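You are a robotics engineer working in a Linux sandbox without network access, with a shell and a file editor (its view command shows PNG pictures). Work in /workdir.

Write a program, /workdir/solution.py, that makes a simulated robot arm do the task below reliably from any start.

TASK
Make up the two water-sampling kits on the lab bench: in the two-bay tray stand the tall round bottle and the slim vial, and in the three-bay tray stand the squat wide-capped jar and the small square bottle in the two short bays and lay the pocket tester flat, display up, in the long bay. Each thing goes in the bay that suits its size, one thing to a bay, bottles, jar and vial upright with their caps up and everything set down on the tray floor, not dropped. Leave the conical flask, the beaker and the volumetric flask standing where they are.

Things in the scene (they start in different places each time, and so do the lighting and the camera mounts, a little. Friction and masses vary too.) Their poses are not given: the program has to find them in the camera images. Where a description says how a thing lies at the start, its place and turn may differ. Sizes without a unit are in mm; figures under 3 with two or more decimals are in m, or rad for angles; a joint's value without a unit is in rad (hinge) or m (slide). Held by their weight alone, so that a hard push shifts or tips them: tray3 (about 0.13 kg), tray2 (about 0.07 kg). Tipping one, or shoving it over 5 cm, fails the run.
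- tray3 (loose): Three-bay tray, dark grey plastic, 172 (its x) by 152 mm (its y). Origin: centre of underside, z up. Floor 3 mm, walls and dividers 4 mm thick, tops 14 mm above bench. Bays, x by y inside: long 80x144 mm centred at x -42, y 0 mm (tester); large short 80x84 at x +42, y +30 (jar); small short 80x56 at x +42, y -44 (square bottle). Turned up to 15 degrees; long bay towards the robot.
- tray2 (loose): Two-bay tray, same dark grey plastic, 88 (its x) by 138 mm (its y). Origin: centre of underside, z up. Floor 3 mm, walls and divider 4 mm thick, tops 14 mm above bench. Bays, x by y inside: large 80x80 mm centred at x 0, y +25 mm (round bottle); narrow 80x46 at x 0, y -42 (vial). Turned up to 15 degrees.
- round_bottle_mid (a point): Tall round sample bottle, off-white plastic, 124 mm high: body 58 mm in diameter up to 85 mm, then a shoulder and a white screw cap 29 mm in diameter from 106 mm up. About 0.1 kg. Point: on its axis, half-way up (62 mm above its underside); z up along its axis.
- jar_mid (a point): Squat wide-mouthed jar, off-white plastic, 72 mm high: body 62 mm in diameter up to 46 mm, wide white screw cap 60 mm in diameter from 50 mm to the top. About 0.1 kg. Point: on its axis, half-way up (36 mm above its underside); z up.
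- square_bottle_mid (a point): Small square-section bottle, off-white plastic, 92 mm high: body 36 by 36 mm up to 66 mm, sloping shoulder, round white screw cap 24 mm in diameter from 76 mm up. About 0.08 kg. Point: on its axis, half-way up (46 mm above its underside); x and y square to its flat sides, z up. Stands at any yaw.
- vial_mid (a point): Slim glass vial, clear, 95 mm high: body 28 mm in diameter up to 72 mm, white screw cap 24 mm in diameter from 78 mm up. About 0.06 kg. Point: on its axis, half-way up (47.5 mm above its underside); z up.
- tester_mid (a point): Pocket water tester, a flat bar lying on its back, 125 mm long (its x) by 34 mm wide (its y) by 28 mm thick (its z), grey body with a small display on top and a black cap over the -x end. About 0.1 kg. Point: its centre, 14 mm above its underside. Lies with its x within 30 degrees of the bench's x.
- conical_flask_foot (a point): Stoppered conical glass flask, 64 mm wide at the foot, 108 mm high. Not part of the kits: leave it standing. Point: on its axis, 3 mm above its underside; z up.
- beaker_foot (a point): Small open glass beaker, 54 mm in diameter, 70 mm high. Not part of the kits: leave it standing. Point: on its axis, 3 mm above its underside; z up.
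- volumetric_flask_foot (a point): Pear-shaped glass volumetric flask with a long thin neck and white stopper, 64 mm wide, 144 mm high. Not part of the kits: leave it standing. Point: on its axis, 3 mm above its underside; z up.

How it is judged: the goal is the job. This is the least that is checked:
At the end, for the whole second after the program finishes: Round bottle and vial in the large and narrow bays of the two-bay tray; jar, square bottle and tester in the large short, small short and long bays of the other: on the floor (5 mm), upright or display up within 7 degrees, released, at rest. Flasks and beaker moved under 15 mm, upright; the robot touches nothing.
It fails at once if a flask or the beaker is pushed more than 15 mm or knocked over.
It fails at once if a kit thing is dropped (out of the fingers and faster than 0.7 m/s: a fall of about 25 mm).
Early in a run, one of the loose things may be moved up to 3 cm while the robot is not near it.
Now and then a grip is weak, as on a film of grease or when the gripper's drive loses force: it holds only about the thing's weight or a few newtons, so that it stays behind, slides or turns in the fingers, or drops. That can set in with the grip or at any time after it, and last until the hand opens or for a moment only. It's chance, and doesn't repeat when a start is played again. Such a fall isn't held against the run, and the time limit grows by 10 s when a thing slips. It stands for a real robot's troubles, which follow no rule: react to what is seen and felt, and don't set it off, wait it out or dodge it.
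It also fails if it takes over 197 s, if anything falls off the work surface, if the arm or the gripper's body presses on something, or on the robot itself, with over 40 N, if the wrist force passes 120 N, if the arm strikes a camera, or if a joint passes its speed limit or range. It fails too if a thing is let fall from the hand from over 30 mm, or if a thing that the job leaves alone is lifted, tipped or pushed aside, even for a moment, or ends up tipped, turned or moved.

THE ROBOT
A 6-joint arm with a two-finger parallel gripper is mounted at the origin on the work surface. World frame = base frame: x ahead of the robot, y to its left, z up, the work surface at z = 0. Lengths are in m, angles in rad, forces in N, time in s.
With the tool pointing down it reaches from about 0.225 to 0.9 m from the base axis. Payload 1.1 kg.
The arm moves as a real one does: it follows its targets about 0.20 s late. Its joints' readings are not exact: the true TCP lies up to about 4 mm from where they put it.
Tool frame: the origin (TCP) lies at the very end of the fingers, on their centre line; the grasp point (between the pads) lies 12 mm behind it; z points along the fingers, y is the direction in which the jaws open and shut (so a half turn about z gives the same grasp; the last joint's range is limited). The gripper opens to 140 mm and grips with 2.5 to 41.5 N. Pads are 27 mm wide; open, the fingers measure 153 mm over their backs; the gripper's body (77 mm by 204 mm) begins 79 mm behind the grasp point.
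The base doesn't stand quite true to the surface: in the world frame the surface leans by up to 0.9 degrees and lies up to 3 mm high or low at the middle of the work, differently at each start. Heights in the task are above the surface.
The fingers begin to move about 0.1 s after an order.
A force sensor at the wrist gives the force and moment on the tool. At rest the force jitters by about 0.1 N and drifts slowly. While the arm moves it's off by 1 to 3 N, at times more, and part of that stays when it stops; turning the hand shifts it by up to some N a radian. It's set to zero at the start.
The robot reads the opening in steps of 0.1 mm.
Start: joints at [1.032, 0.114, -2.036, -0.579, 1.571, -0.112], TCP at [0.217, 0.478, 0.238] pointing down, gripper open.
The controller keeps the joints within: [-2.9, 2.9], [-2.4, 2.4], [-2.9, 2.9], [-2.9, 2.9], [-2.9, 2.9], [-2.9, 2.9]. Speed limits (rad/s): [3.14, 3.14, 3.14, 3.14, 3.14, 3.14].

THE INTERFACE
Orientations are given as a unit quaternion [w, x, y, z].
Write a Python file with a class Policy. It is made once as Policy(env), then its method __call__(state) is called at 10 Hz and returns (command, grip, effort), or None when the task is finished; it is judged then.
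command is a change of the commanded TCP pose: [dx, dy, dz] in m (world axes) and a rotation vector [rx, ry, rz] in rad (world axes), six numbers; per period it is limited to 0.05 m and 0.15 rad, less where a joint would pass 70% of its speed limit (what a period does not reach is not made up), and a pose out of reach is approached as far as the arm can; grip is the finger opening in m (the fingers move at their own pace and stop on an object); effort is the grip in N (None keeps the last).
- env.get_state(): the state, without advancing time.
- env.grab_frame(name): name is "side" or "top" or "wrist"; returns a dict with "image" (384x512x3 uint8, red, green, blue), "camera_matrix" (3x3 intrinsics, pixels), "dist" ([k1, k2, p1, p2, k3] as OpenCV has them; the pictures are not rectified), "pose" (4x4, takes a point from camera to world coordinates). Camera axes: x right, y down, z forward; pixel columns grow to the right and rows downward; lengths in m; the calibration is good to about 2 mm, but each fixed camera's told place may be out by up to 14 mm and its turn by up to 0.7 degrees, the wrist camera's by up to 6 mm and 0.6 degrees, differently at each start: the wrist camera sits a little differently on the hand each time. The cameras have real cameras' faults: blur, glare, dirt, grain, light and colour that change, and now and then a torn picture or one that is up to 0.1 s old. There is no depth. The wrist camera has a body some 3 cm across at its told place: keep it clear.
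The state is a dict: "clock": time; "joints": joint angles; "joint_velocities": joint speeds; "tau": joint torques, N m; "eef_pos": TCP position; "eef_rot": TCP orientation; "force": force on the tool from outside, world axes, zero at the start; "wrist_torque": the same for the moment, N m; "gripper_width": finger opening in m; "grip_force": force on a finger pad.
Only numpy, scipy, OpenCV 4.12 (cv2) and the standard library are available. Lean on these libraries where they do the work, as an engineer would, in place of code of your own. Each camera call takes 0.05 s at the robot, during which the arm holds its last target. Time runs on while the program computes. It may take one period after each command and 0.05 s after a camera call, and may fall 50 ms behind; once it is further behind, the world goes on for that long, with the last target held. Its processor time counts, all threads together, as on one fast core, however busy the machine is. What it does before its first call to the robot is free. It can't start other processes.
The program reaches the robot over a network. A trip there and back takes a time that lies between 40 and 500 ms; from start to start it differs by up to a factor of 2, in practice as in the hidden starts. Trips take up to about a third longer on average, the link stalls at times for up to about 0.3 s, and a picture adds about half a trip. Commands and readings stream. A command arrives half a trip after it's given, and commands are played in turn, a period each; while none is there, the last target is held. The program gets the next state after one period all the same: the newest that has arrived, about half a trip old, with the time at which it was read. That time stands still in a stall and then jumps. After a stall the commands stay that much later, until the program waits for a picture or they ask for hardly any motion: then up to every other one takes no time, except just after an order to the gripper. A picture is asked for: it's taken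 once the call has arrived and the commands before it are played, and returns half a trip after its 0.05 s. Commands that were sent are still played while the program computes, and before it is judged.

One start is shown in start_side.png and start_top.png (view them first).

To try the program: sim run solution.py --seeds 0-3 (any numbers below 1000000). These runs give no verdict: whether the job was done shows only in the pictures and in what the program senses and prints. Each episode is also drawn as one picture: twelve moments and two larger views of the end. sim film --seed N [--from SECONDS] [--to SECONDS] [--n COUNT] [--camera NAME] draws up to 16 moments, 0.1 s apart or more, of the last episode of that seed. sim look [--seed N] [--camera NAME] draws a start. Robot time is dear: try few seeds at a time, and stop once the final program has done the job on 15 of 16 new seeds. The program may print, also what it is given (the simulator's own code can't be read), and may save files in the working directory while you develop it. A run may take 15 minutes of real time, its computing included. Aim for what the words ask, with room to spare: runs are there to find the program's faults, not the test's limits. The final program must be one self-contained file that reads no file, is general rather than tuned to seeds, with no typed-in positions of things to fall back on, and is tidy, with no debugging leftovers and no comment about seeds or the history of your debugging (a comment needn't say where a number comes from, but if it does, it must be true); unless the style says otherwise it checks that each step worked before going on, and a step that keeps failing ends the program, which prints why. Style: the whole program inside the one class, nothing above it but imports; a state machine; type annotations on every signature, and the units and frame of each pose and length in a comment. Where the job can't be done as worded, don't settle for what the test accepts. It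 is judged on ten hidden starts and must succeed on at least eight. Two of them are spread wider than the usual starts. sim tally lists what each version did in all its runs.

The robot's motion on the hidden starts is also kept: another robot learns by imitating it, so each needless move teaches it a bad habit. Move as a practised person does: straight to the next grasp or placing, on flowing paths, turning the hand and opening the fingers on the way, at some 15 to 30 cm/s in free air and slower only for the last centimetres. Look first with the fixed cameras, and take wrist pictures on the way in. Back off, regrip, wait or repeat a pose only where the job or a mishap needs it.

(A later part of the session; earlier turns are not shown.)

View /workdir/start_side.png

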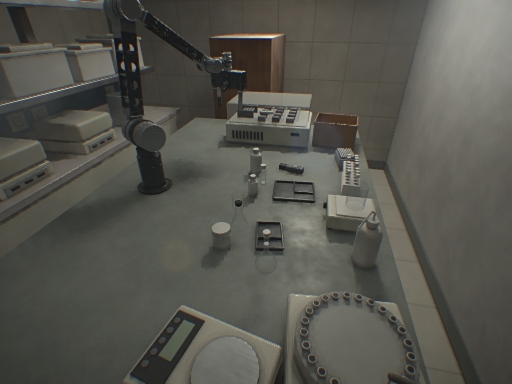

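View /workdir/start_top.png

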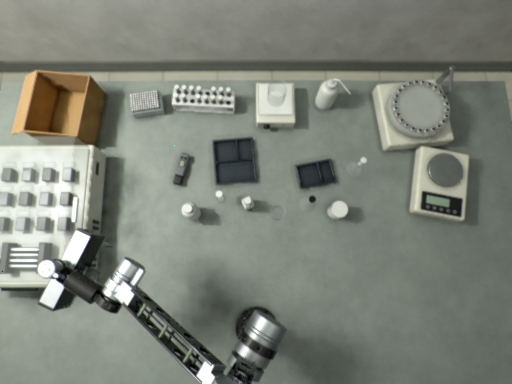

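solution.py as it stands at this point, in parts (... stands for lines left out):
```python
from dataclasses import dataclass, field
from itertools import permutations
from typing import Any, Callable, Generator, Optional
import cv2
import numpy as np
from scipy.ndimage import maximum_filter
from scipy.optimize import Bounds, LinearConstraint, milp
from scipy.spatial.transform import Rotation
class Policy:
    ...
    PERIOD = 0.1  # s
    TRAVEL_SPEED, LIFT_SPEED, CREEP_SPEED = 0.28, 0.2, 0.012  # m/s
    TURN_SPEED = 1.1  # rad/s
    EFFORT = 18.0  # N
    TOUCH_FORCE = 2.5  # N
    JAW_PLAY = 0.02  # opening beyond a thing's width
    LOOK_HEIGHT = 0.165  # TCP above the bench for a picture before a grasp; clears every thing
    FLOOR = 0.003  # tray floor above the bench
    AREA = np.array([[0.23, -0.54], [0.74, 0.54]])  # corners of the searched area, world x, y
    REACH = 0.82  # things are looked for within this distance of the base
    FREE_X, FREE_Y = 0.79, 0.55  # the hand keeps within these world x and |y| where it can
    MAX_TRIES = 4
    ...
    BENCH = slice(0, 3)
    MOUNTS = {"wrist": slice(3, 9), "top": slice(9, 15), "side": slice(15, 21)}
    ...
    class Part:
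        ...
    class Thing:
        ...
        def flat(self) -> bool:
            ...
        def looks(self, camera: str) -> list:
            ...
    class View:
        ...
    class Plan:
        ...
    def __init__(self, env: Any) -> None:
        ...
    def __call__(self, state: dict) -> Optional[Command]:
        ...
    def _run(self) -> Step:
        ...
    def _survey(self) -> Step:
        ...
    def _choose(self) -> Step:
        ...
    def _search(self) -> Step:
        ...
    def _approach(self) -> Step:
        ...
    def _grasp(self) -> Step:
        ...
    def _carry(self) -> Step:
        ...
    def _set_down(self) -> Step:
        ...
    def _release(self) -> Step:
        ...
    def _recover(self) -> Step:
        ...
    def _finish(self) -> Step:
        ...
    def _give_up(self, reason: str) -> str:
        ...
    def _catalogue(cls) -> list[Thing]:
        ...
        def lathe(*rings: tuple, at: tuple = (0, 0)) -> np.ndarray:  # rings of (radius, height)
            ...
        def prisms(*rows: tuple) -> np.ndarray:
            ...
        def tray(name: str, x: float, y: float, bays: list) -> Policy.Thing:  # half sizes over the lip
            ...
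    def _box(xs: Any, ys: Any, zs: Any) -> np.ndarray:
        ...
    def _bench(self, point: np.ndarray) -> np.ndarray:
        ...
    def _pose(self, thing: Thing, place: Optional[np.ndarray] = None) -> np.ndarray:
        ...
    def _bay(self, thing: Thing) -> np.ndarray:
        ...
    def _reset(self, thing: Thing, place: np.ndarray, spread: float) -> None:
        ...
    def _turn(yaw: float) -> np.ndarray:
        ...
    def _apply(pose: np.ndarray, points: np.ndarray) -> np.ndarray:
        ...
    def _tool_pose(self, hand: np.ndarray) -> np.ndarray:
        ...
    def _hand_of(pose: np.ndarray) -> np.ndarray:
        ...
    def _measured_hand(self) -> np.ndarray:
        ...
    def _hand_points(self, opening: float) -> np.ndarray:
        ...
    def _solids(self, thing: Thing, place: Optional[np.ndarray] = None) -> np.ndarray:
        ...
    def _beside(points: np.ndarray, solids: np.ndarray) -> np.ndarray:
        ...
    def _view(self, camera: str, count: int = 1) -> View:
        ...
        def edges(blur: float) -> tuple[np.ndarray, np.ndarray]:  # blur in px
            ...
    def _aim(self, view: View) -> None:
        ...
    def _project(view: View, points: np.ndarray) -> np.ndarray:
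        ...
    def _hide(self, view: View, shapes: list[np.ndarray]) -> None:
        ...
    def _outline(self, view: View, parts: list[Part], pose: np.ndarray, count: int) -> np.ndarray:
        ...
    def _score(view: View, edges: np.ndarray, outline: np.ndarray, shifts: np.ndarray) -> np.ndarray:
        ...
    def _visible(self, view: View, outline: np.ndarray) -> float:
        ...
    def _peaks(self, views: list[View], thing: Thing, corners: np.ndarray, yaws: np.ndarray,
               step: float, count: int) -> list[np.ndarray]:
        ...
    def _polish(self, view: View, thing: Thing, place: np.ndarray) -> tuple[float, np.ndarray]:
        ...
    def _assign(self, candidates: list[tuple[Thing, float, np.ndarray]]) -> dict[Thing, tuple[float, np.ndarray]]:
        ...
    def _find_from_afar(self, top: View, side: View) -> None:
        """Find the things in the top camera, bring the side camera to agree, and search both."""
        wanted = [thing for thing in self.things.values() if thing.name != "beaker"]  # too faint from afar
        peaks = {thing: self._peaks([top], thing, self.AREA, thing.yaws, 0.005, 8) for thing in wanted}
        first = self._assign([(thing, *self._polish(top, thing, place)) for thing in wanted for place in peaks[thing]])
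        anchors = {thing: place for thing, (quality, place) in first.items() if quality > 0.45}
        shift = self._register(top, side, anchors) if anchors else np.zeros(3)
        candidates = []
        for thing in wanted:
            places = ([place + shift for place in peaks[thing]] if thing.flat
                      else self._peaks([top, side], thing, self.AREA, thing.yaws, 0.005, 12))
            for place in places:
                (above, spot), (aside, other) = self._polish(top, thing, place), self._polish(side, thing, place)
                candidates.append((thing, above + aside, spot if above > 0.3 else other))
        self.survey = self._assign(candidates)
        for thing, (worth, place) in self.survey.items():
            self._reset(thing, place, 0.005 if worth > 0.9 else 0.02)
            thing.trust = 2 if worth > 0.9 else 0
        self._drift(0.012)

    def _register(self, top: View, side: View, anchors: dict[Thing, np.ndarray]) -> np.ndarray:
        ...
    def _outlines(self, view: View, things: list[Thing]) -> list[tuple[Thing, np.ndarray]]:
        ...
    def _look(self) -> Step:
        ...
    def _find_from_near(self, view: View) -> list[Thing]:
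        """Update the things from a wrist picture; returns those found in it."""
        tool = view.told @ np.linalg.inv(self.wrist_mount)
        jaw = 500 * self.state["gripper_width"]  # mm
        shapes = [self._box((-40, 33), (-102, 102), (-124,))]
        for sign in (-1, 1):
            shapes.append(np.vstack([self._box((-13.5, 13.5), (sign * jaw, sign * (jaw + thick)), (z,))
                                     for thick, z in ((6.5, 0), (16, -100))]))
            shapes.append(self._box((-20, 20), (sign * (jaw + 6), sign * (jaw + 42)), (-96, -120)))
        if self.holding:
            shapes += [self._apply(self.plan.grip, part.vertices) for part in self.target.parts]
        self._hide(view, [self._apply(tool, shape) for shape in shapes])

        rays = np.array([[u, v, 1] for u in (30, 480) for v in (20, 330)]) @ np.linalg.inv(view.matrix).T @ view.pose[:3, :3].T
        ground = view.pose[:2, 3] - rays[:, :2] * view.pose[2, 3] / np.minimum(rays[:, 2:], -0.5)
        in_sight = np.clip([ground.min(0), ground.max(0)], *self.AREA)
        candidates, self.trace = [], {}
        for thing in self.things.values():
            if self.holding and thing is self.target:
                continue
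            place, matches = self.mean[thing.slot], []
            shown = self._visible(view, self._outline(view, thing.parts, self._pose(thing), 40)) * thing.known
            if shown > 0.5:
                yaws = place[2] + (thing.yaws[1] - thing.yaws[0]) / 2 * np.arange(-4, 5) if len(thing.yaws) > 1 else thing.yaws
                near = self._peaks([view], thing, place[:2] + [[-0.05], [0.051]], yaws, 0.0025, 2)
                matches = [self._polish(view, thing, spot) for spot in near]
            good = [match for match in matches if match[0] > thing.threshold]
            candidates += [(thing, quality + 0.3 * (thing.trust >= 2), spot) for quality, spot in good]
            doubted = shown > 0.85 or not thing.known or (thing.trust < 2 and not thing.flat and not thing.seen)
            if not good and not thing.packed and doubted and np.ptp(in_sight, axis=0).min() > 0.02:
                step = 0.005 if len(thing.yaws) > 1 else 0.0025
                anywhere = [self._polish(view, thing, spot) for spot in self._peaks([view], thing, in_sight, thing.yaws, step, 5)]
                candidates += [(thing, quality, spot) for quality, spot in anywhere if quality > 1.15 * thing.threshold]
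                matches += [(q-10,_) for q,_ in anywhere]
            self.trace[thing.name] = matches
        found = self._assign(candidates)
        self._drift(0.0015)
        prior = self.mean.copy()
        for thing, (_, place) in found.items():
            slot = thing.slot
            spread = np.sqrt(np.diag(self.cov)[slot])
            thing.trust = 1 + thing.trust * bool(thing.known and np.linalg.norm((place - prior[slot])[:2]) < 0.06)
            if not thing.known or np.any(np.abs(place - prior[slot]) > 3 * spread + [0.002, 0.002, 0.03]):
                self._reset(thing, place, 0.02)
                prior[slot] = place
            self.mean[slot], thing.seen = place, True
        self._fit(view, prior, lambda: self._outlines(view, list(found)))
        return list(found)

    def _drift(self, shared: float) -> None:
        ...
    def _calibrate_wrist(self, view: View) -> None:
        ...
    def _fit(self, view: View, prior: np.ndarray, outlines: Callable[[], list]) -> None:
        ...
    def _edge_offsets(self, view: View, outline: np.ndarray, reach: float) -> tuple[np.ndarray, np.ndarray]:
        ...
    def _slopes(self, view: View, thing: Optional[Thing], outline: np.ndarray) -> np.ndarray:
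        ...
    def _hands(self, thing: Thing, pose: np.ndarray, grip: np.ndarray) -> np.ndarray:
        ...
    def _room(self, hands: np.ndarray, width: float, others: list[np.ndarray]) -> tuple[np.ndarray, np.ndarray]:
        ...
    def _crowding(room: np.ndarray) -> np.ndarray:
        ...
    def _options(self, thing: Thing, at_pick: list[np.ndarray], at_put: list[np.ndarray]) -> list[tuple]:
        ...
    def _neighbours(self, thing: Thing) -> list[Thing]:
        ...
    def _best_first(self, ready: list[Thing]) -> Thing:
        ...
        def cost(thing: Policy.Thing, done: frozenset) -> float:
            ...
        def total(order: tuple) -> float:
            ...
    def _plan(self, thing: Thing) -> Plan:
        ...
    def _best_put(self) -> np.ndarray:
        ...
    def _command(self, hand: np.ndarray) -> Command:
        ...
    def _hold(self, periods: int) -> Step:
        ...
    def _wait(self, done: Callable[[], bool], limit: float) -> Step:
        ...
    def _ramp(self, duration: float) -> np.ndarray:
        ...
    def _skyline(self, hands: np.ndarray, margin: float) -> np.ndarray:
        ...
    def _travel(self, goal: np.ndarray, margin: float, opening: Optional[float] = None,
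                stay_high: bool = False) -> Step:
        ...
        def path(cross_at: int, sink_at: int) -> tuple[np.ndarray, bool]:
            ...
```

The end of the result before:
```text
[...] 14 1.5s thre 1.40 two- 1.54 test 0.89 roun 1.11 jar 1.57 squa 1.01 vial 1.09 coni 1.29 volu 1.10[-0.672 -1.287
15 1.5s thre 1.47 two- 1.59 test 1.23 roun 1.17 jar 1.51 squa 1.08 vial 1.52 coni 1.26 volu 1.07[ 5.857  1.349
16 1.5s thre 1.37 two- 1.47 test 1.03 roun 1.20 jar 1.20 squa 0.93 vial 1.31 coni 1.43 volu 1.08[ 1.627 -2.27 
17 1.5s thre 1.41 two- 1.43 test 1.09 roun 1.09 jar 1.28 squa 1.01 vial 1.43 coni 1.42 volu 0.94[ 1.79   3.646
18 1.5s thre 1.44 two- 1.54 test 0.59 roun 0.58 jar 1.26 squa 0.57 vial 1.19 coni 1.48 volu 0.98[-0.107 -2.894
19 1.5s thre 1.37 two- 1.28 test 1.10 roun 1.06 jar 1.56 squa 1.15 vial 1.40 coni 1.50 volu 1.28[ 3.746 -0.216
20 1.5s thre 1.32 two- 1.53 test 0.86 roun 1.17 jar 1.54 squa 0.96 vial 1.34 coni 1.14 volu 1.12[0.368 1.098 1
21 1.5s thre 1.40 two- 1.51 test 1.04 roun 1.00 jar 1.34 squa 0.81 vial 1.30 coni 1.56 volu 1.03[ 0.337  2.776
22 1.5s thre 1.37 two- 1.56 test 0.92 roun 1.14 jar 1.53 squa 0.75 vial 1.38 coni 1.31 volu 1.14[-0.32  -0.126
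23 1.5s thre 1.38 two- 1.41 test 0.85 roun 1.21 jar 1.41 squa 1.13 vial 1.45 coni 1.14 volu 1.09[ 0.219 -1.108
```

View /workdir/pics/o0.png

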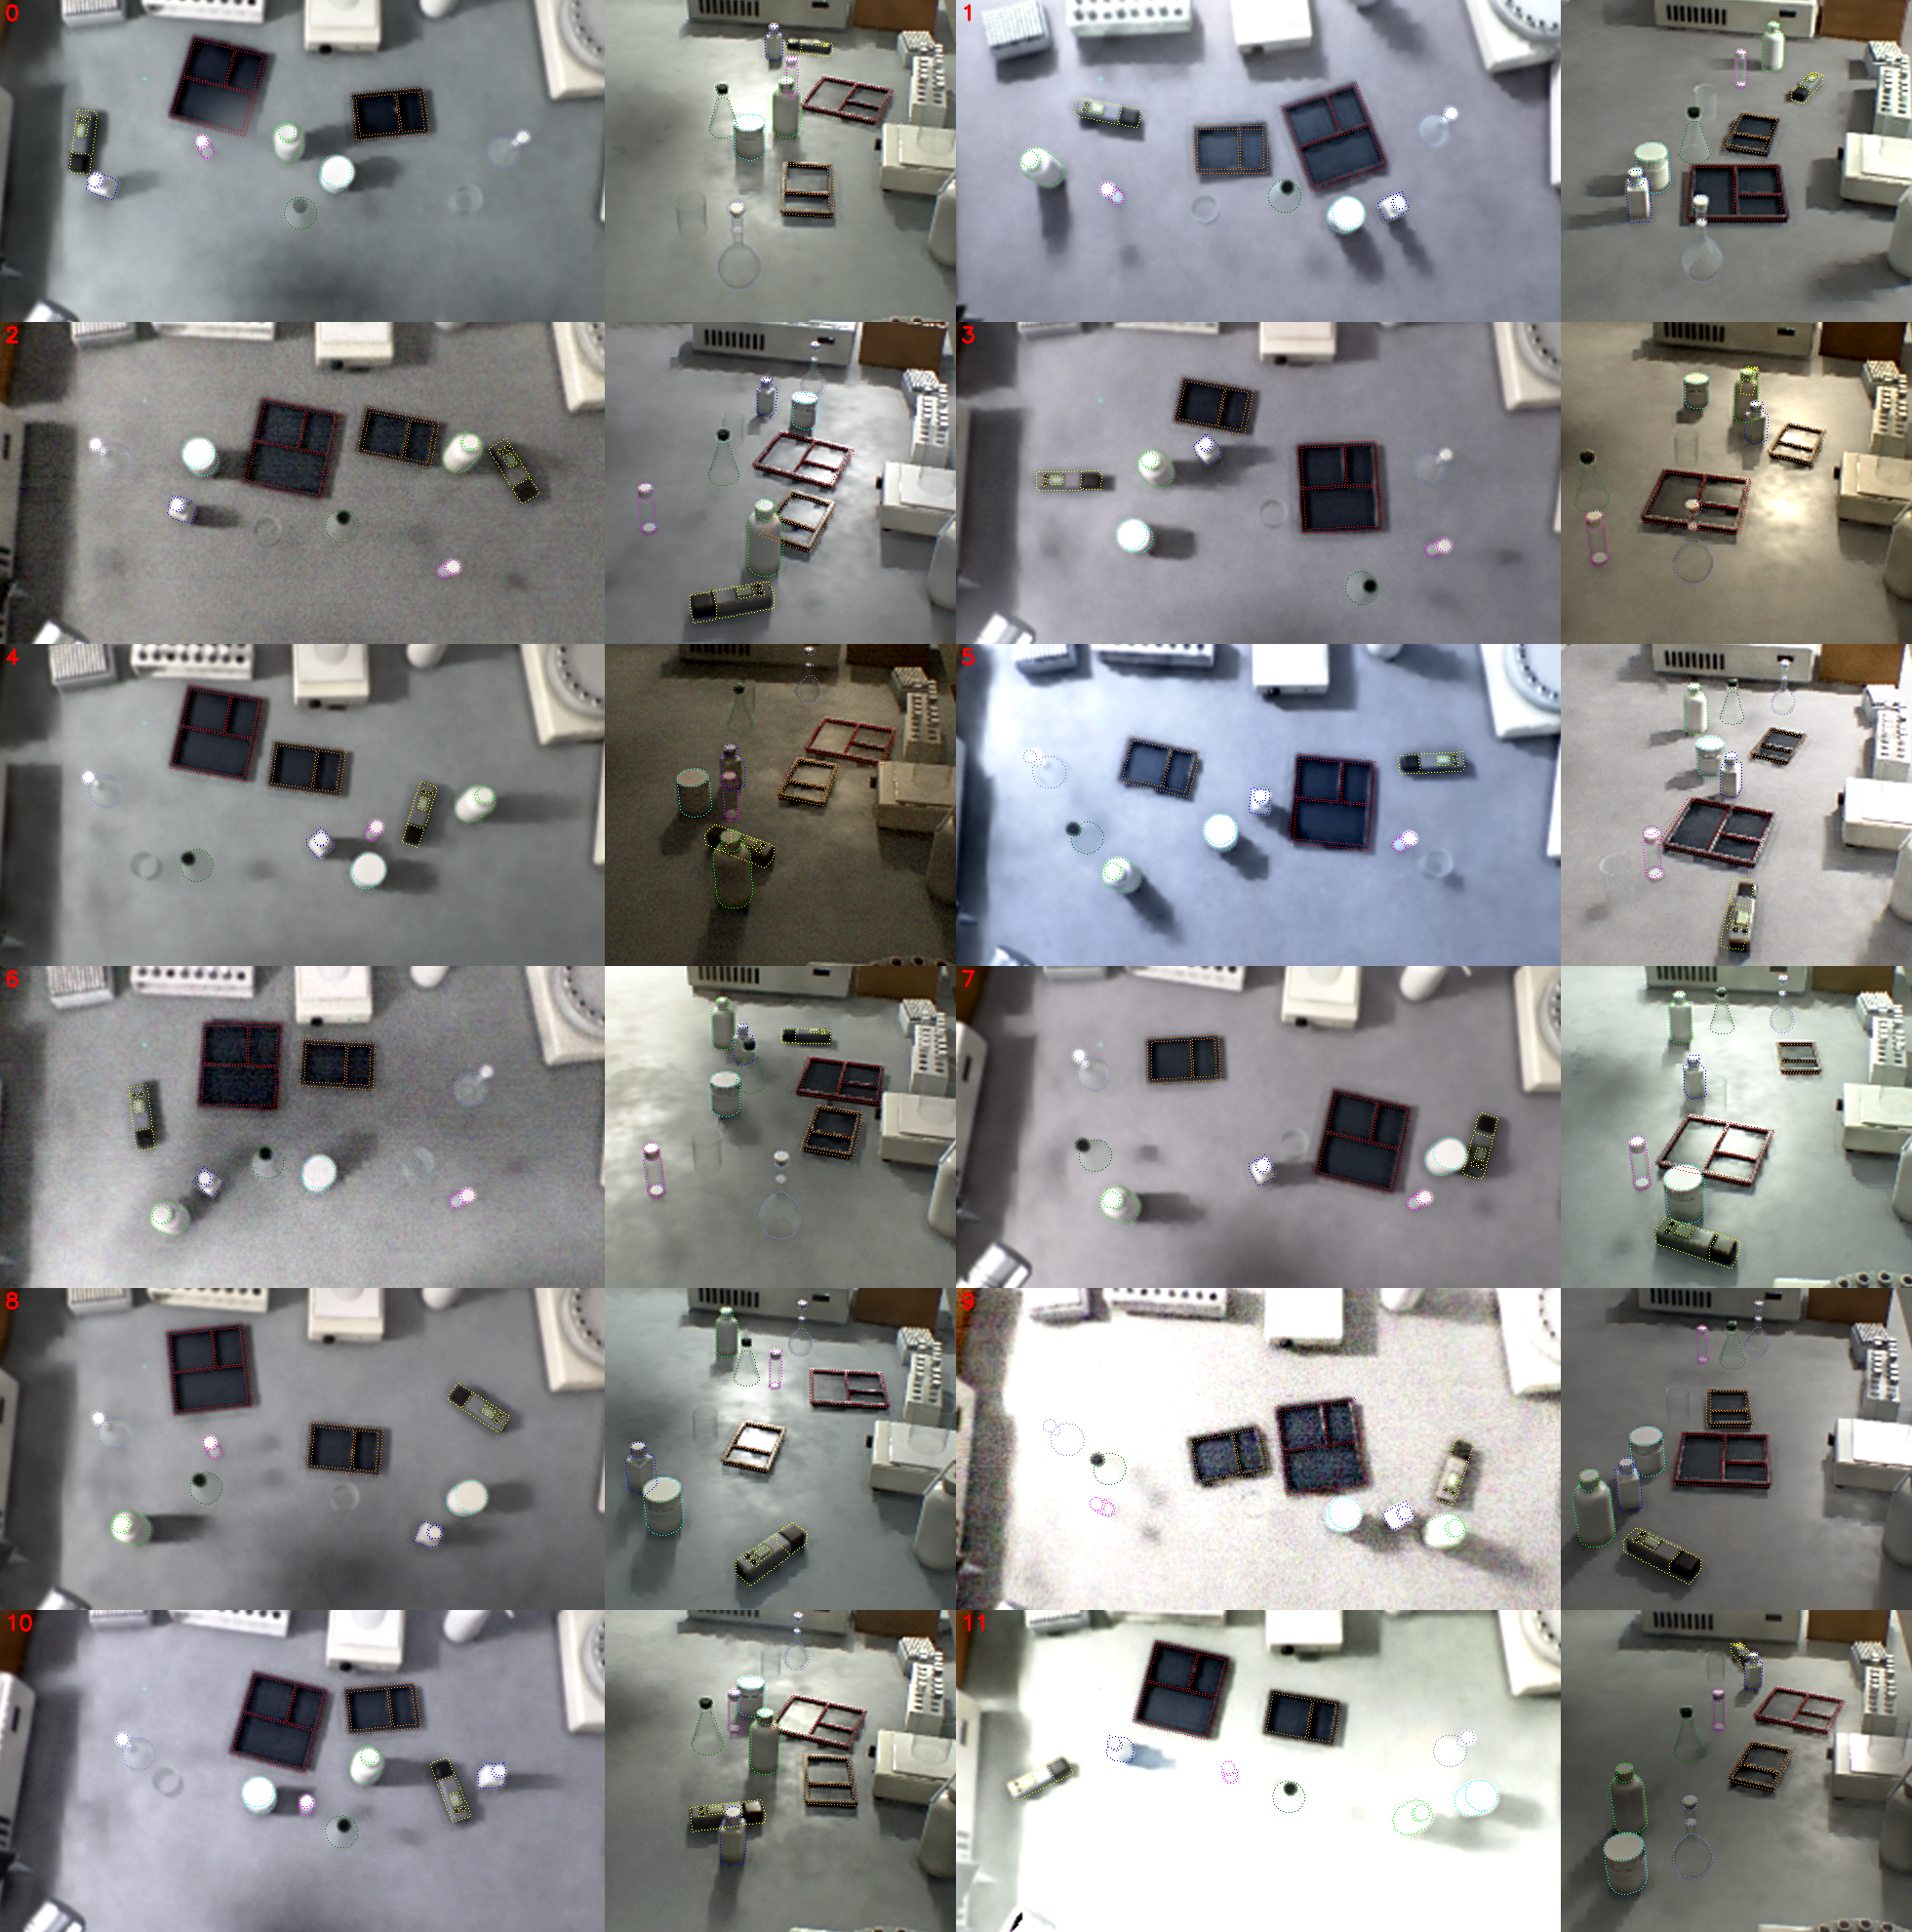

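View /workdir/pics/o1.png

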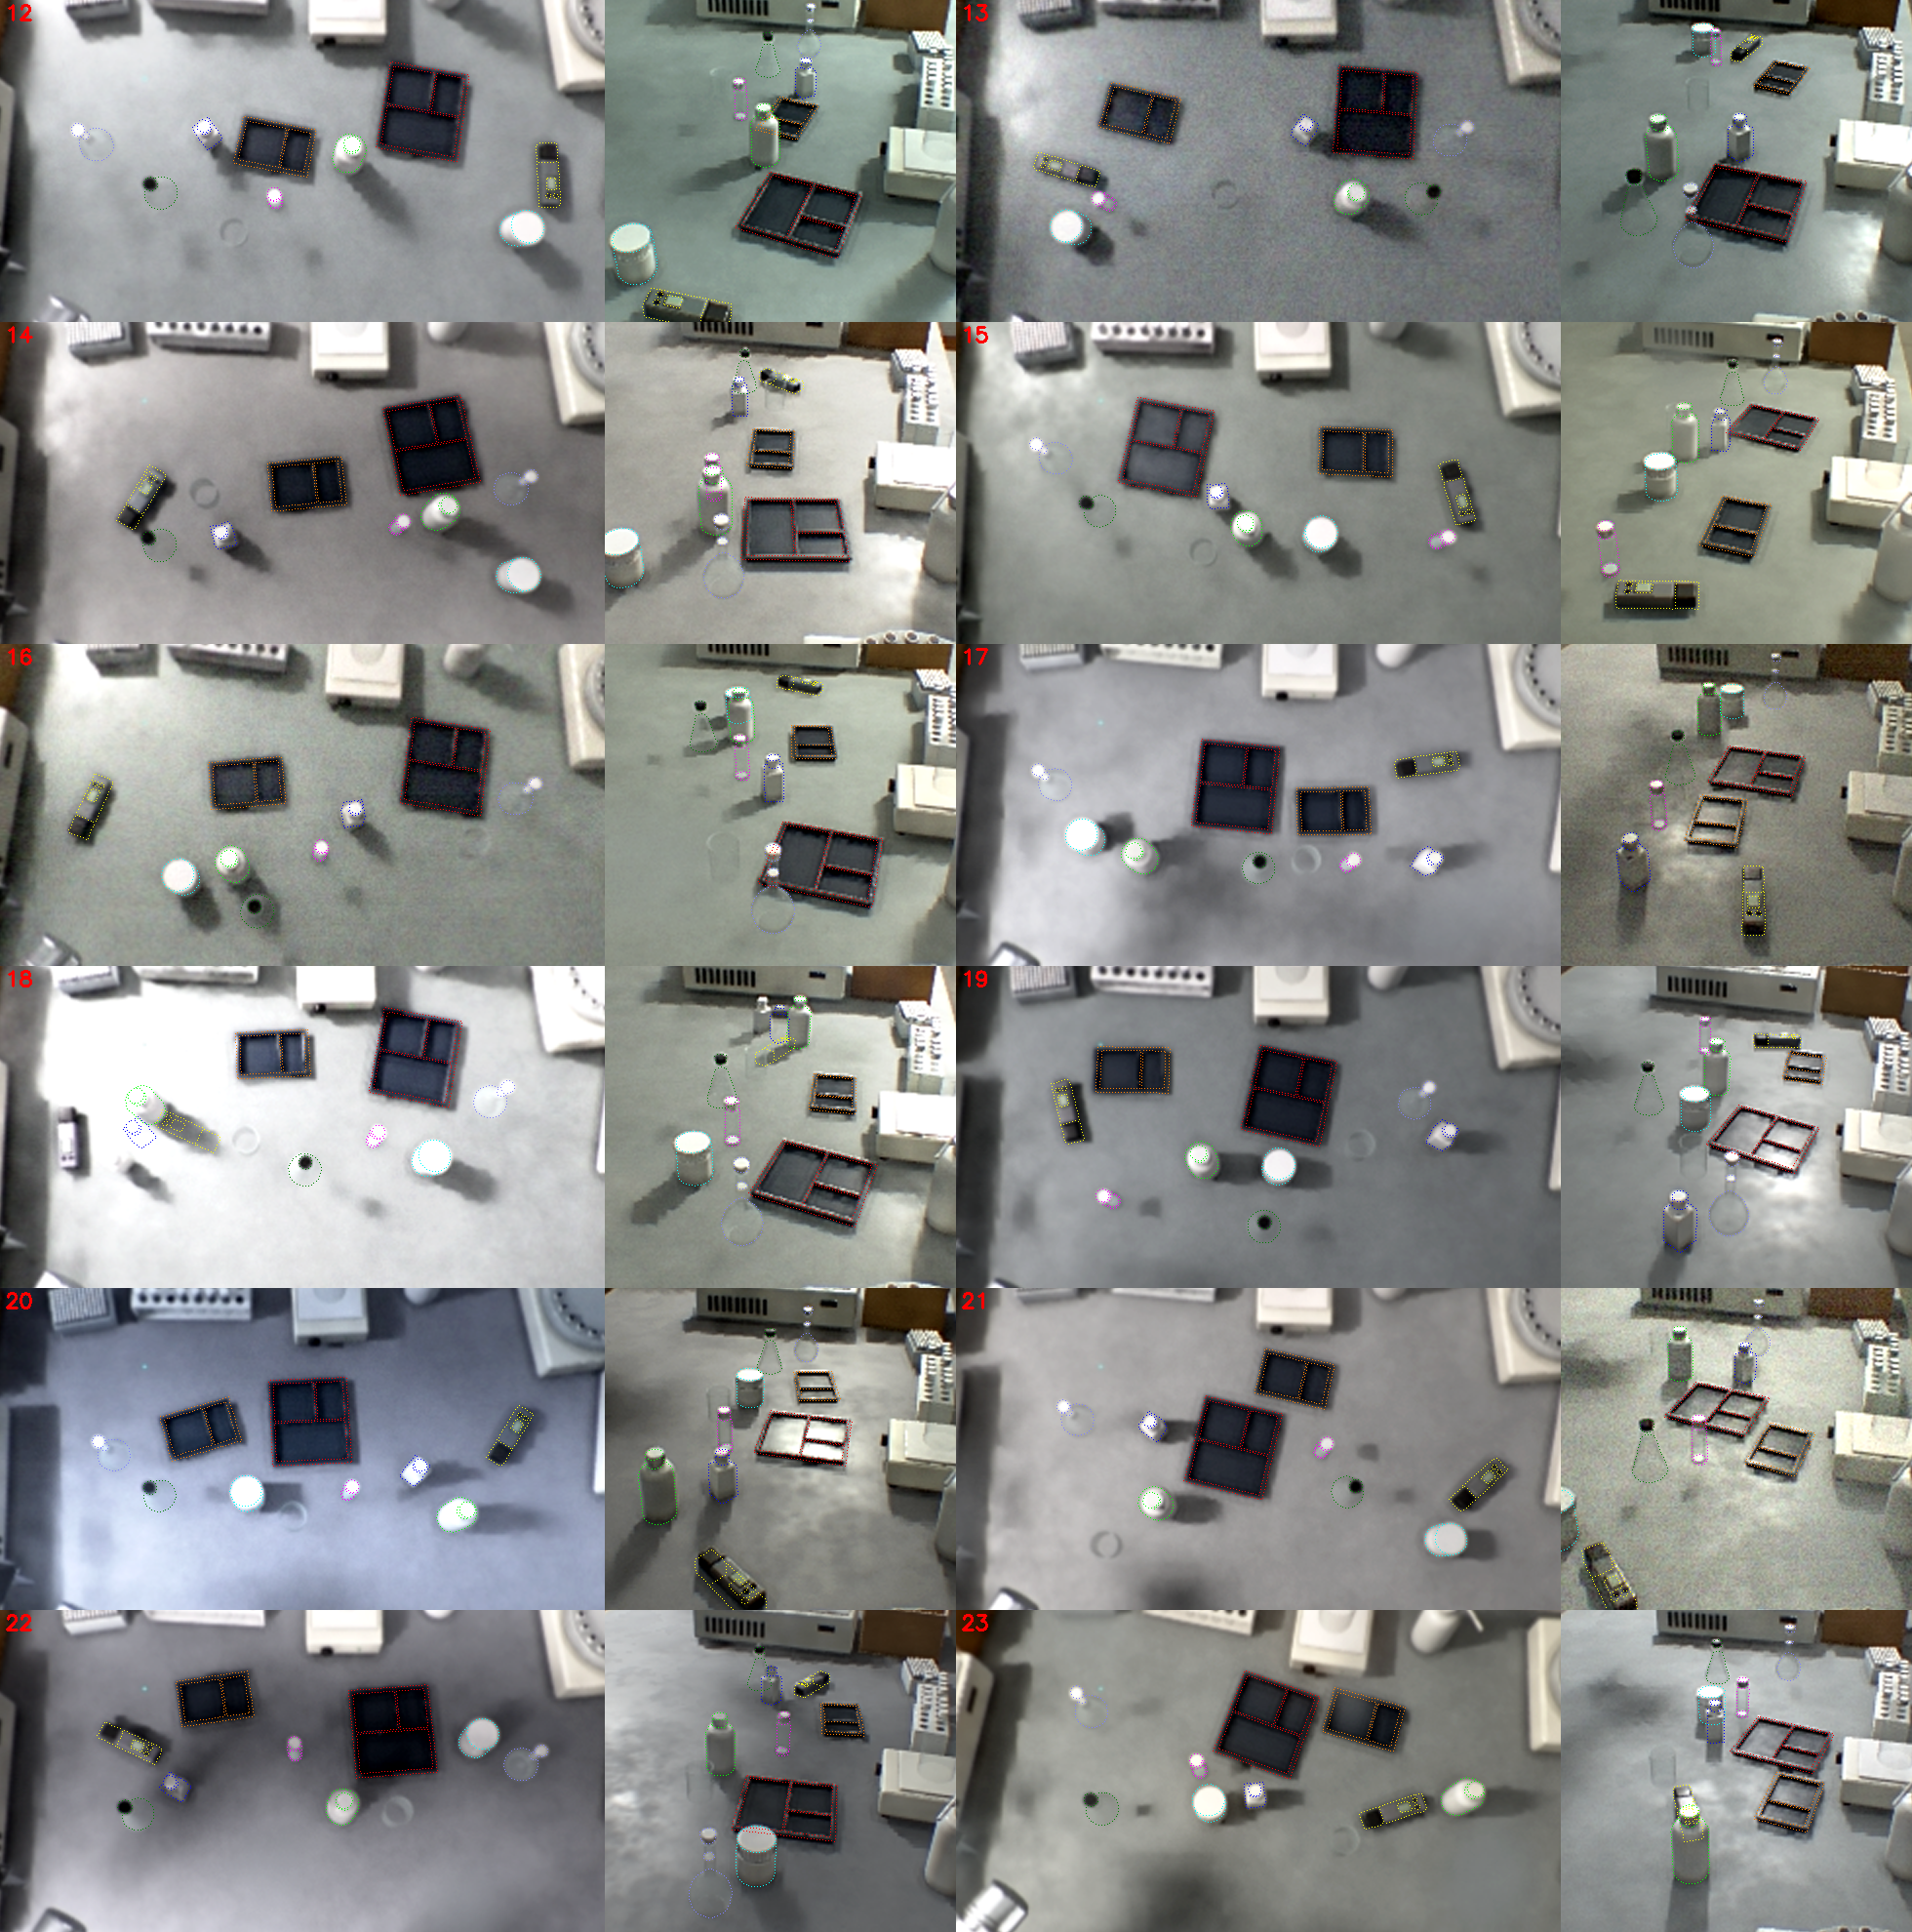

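```bash
cd /workdir; mkdir -p logs; python3 - <<'E'
s=open('solution.py').read()
s=s.replace("worth > 0.9","worth > 0.8")
s=s.replace('''                near = self._peaks([view], thing, place[:2]''','''                if thing.turns == 2 and not thing.seen:
                    yaws = np.r_[yaws, yaws + np.pi]
                near = self._peaks([view], thing, place[:2]''')
open('solution.py','w').write(s)
E
cat > wrap.txt <<'E'


import pickle as _pk, time as _tm, traceback as _tb
_Base = Policy
class _Env:
    def __init__(s, env, owner): s.e=env; s.o=owner
    def get_state(s): return s.e.get_state()
    def grab_frame(s, n):
        f=s.e.grab_frame(n); g=dict(f); g['name']=n; g['s']=s.e.get_state(); g['stage']=s.o.stage; g['hand']=s.o.hand.copy(); g['holding']=s.o.holding
        g['target']=s.o.target and s.o.target.name; g['grip']=s.o.plan and s.o.plan.grip.copy(); s.o.frames.append(g); return f
class Policy(_Base):
    def __init__(self, env):
        self.frames=[]; self.log=[]; self.stage=''; self.notes=[]
        super().__init__(_Env(env,self))
        for n in ['survey','choose','search','approach','grasp','carry','set_down','release','recover','finish','put_back']:
            if hasattr(self,'_'+n): setattr(self,'_'+n,self._wrap(n,getattr(self,'_'+n)))
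    def _wrap(self,n,fn):
        def g():
            self.stage=n; t=self.state['clock']
            r=yield from fn()
            self.notes.append('%5.1f %s %s -> %s'%(t,n,self.target and self.target.name,r)+(' pick %s put %s w %.3f clr %.3f'%(np.round(self.plan.pick,3),np.round(self.plan.put,3),self.plan.width,self.plan.clearance) if n=='approach' and self.plan else ''))
            return r
        return g
    def _find_from_near(self, view, *a, **k):
        old=self.mean.copy(); t=_tm.process_time()
        self.q={}
        found=super()._find_from_near(view,*a,**k)
        self.frames[-1].update(mean=self.mean.copy(),before=old,found=[t.name for t in found],packed=[t.name for t in self.kit if t.packed],rest={t.name:getattr(t,'rest',None) for t in self.kit},grip2=self.plan and self.plan.grip.copy())
        self.notes.append('        look %.2fs bench %s '%(_tm.process_time()-t,np.round(self.mean[:3]*1e3,1))+' | '.join('%s%s %.2f %s'%(n[:4],'*' if self.things[n] in found else '',q,np.round((self.mean-old)[self.things[n].slot]*[1e3,1e3,57.3]).astype(int) if self.things[n] in found else '') for n,q in self.q.items()))
        return found
    def _polish(self, view, thing, place):
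        r=super()._polish(view,thing,place)
        if hasattr(self,'q'): self.q[thing.name]=max(self.q.get(thing.name,0),r[0])
        return r
    def __call__(self, s):
        try: c=super().__call__(s)
        except Exception: print(_tb.format_exc()); c=None
        self.log.append((s,c,self.hand.copy(),self.stage,self.target and self.target.name,self.plan and self.plan.put.copy()))
        if c is None or len(self.log)%150==0:
            k=int(self.frames[1]['image'].sum())
            if c is None:
                _pk.dump((self.log,self.frames,self.notes),open('logs/k%d.pkl'%k,'wb'))
                print('LOG',k,' '.join(n.split()[1][:3] for n in self.notes if 'look' not in n[:14] and n.split()[1] not in('choose',)))
            else: open('logs/k%d.txt'%k,'w').write('\n'.join(self.notes))
        return c
E
cat > go.sh <<'E'
#!/bin/bash
cd /workdir; cat solution.py wrap.txt > dev.py; sim run dev.py --seeds $1 > out.txt; cat out.txt
python3 - <<'P'
import re,os
t=open('out.txt').read()
for b in re.split(r'(?m)^(?=seed \d+:)',t):
    m=re.match(r'seed (\d+):',b);k=re.search(r'LOG (\d+)',b)
    if m and k and os.path.exists(f'logs/k{k[1]}.pkl'): os.rename(f'logs/k{k[1]}.pkl',f'logs/s{m[1]}.pkl')
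P
E
chmod +x go.sh; cat > notes.py <<'E'
import pickle,sys
for s in sys.argv[1:]:
    print('== seed',s);print('\n'.join(n for n in pickle.load(open(f'logs/s{s}.pkl','rb'))[2] if ' choose ' not in n[:14]))
E
./go.sh 1-2; python3 notes.py 1 2
```

```text
seed 1: ran (40.93 s, 4.65 s of it while the program computed)
  peaks (forces smoothed over 0.04 s; joint_speed as a share of its limit): {'wrist_N': 17.2, 'joint_speed': 0.42}
  printed:
    Stopped: search.
    LOG 97851622 sur app gra car set rel app gra car set rel app app gra car set rel app gra car set rel sea
seed 2: ran (42.78 s, 4.93 s of it while the program computed)
  peaks (forces smoothed over 0.04 s; joint_speed as a share of its limit): {'wrist_N': 13.37, 'joint_speed': 0.28}
  printed:
    Stopped: search.
    LOG 81145600 sur app gra car set rel app gra car set rel app gra car set rel app app gra car set rel sea
seed 1 drawn, picture: /workdir/pics/film_38_1.png
seed 2 drawn, picture: /workdir/pics/film_38_2.png
2 run
== seed 1
  0.0 survey None -> choose
        look 0.08s bench [-1.2 -8.5 -2.8] test* 0.45 [-3 -5 -2] | roun* 0.55 [-5 -4  0] | vial* 0.64 [-4 -4  0] | beak 0.26 
  2.7 approach round bottle -> grasp pick [ 0.55   0.386  0.052  1.053 -0.   ] put [ 0.556  0.052  0.056  0.974 -0.   ] w 0.058 clr 0.078
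  4.8 grasp round bottle -> carry
        look 0.05s bench [-0.3 -9.8 -4. ] beak* 0.39 [441  95   0]
  6.4 carry round bottle -> set_down
  8.7 set_down round bottle -> release
        look 0.03s bench [-0.6 -9.1 -3.6] two- 0.30  | roun* 0.46 [ -1  -1 -57] | beak 0.22 
 10.1 release round bottle -> choose
        look 0.03s bench [ -0.9 -10.6  -5.9] test* 0.51 [1 1 0] | vial* 0.67 [1 1 0]
 10.5 approach vial -> grasp pick [ 0.488  0.258  0.04   1.054 -0.   ] put [ 0.552 -0.014  0.043  1.497 -0.   ] w 0.028 clr 0.015
 12.7 grasp vial -> carry
        look 0.04s bench [ -0.7 -13.1  -6.1] two-* 0.58 [ 6 -1  1] | roun* 0.66 [1 1 1] | coni* 0.61 [1 2 0] | beak* 0.50 [1 0 1]
 14.3 carry vial -> set_down
 16.4 set_down vial -> release
        look 0.09s bench [ -0.3 -12.4  -6.7] two- 0.28  | roun* 0.49 [-1 -1  1] | vial* 0.49 [  0  -1 -94]
 18.4 release vial -> choose
        look 0.27s bench [ -0.3 -12.4  -6.7] test 0.52 
 18.8 approach tester -> choose pick [ 0.658  0.26   0.004  1.224 -0.   ] put [ 0.519 -0.188  0.012  1.78  -0.   ] w 0.034 clr 0.019
        look 0.45s bench [ -1.2 -11.2  -3.4] thre* 0.73 [4 3 1] | test 0.24  | jar* 0.79 [-4  3  0] | squa* 0.60 [-4  4  0] | coni* 0.75 [2 1 0]
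 21.2 approach jar -> grasp pick [ 0.397 -0.172  0.026  0.788 -0.   ] put [ 0.598 -0.137  0.027  0.744 -0.   ] w 0.062 clr 0.022
 24.2 grasp jar -> carry
        look 0.40s bench [ -1.2 -10.9  -2.8] thre* 0.56 [-2 -1  0] | two- 0.45  | test 0.32  | vial* 0.69 [0 0 2]
 26.4 carry jar -> set_down
 28.1 set_down jar -> release
        look 0.32s bench [ -1.8 -11.6  -2.8] test 0.25  | jar* 0.64 [ -2  -1 -45]
 29.9 release jar -> choose
        look 0.34s bench [-2.3 -9.8 -2.7] test 0.33  | squa* 0.55 [0 1 0] | coni* 0.61 [1 1 0]
 30.3 approach square bottle -> grasp pick [ 0.401 -0.263  0.034  0.276 -0.   ] put [ 0.613 -0.209  0.035 -1.347 -0.   ] w 0.036 clr 0.034
 32.5 grasp square bottle -> carry
        look 0.25s bench [ -1.9 -10.   -2.8] thre* 0.54 [  1 -12   0] | test 0.27 
 34.5 carry square bottle -> set_down
 36.9 set_down square bottle -> release
        look 0.24s bench [ -1.9 -10.   -2.8] thre 0.23  | test 0.26  | squa 0.30 
 38.9 release square bottle -> choose
 39.3 search tester -> failed
== seed 2
  0.0 survey None -> choose
        look 0.07s bench [-0.9  0.8 -1.1] jar* 0.88 [-11  17  -1] | squa* 0.66 [-19  -8  -3] | beak 0.22 
  2.9 approach square bottle -> grasp pick [ 0.453  0.247  0.034  1.251 -0.   ] put [ 0.618 -0.002  0.037  1.361 -0.   ] w 0.036 clr 0.040
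  5.1 grasp square bottle -> carry
        look 0.05s bench [-0.3  2.4 -3.4] thre* 0.73 [-2 -3  0] | beak 0.11 
  6.8 carry square bottle -> set_down
  8.9 set_down square bottle -> release
        look 0.10s bench [-0.2  1.5 -2.7] thre* 0.72 [0 0 0] | squa* 0.51 [0 0 0] | beak 0.14 
 10.5 release square bottle -> choose
        look 0.05s bench [-0.2  1.5 -2.7] vial* 0.72 [-1  0  0] | beak 0.25 
 10.9 approach vial -> grasp pick [ 0.342 -0.246  0.042  0.785 -0.   ] put [ 0.597 -0.205  0.045  0.838 -0.   ] w 0.028 clr 0.025
 13.7 grasp vial -> carry
        look 0.07s bench [-0.8  0.8 -0.4] two-* 0.71 [-2  2 -1] | beak 0.15 
 15.3 carry vial -> set_down
 17.4 set_down vial -> release
        look 0.06s bench [-2.5 -0.2  2.8] two-* 0.49 [ 1 -2  1] | vial* 0.47 [ -1  -3 -45] | beak 0.15 
 19.3 release vial -> choose
        look 0.51s bench [-3.4  0.3  3.3] two-* 0.66 [1 0 0] | test 0.37  | roun* 0.77 [-5 -2  0] | vial* 0.83 [0 0 0] | beak 0.27 
 19.8 approach round bottle -> grasp pick [ 0.561 -0.284  0.051  0.531 -0.   ] put [ 0.611 -0.139  0.054  0.57  -0.   ] w 0.058 clr 0.020
 21.7 grasp round bottle -> carry
        look 0.11s bench [-1.2 -0.8  8. ] thre* 0.67 [-1  1  0] | two- 0.43  | squa* 0.59 [-1  1  0] | coni* 0.65 [0 0 0] | beak 0.19 
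 23.8 carry round bottle -> set_down
 25.8 set_down round bottle -> release
        look 0.10s bench [-1.6 -1.1  8.1] two- 0.21  | roun* 0.51 [ -2   0 -34] | squa 0.41  | beak 0.14 
 27.8 release round bottle -> choose
        look 0.43s bench [-1.7 -1.   8.1] test 0.42  | vial* 0.74 [1 0 1] | beak 0.19 
 28.2 approach tester -> choose pick [ 0.535 -0.386  0.01   0.482 -0.   ] put [ 0.542  0.055  0.017  1.358 -0.   ] w 0.034 clr 0.015
        look 0.49s bench [-1.  -1.3  6.8] thre* 0.73 [-3 -3  0] | test 0.36  | jar* 0.86 [-2  1  0] | volu* 0.57 [ -4 -10   0] | beak 0.24 
 30.7 approach jar -> grasp pick [ 0.564  0.241  0.027  0.521 -0.   ] put [ 0.628  0.064  0.028  0.837 -0.   ] w 0.062 clr 0.024
 34.4 grasp jar -> carry
        look 0.41s bench [-1.  -1.3  6.8] thre 0.47  | test 0.33  | beak 0.12 
 36.5 carry jar -> set_down
 38.3 set_down jar -> release
        look 0.35s bench [-1.1 -1.4  6.8] thre 0.33  | test 0.31  | jar* 0.82 [ -1   0 -47] | beak 0.22 
 40.6 release jar -> choose
 41.0 search tester -> failed
```

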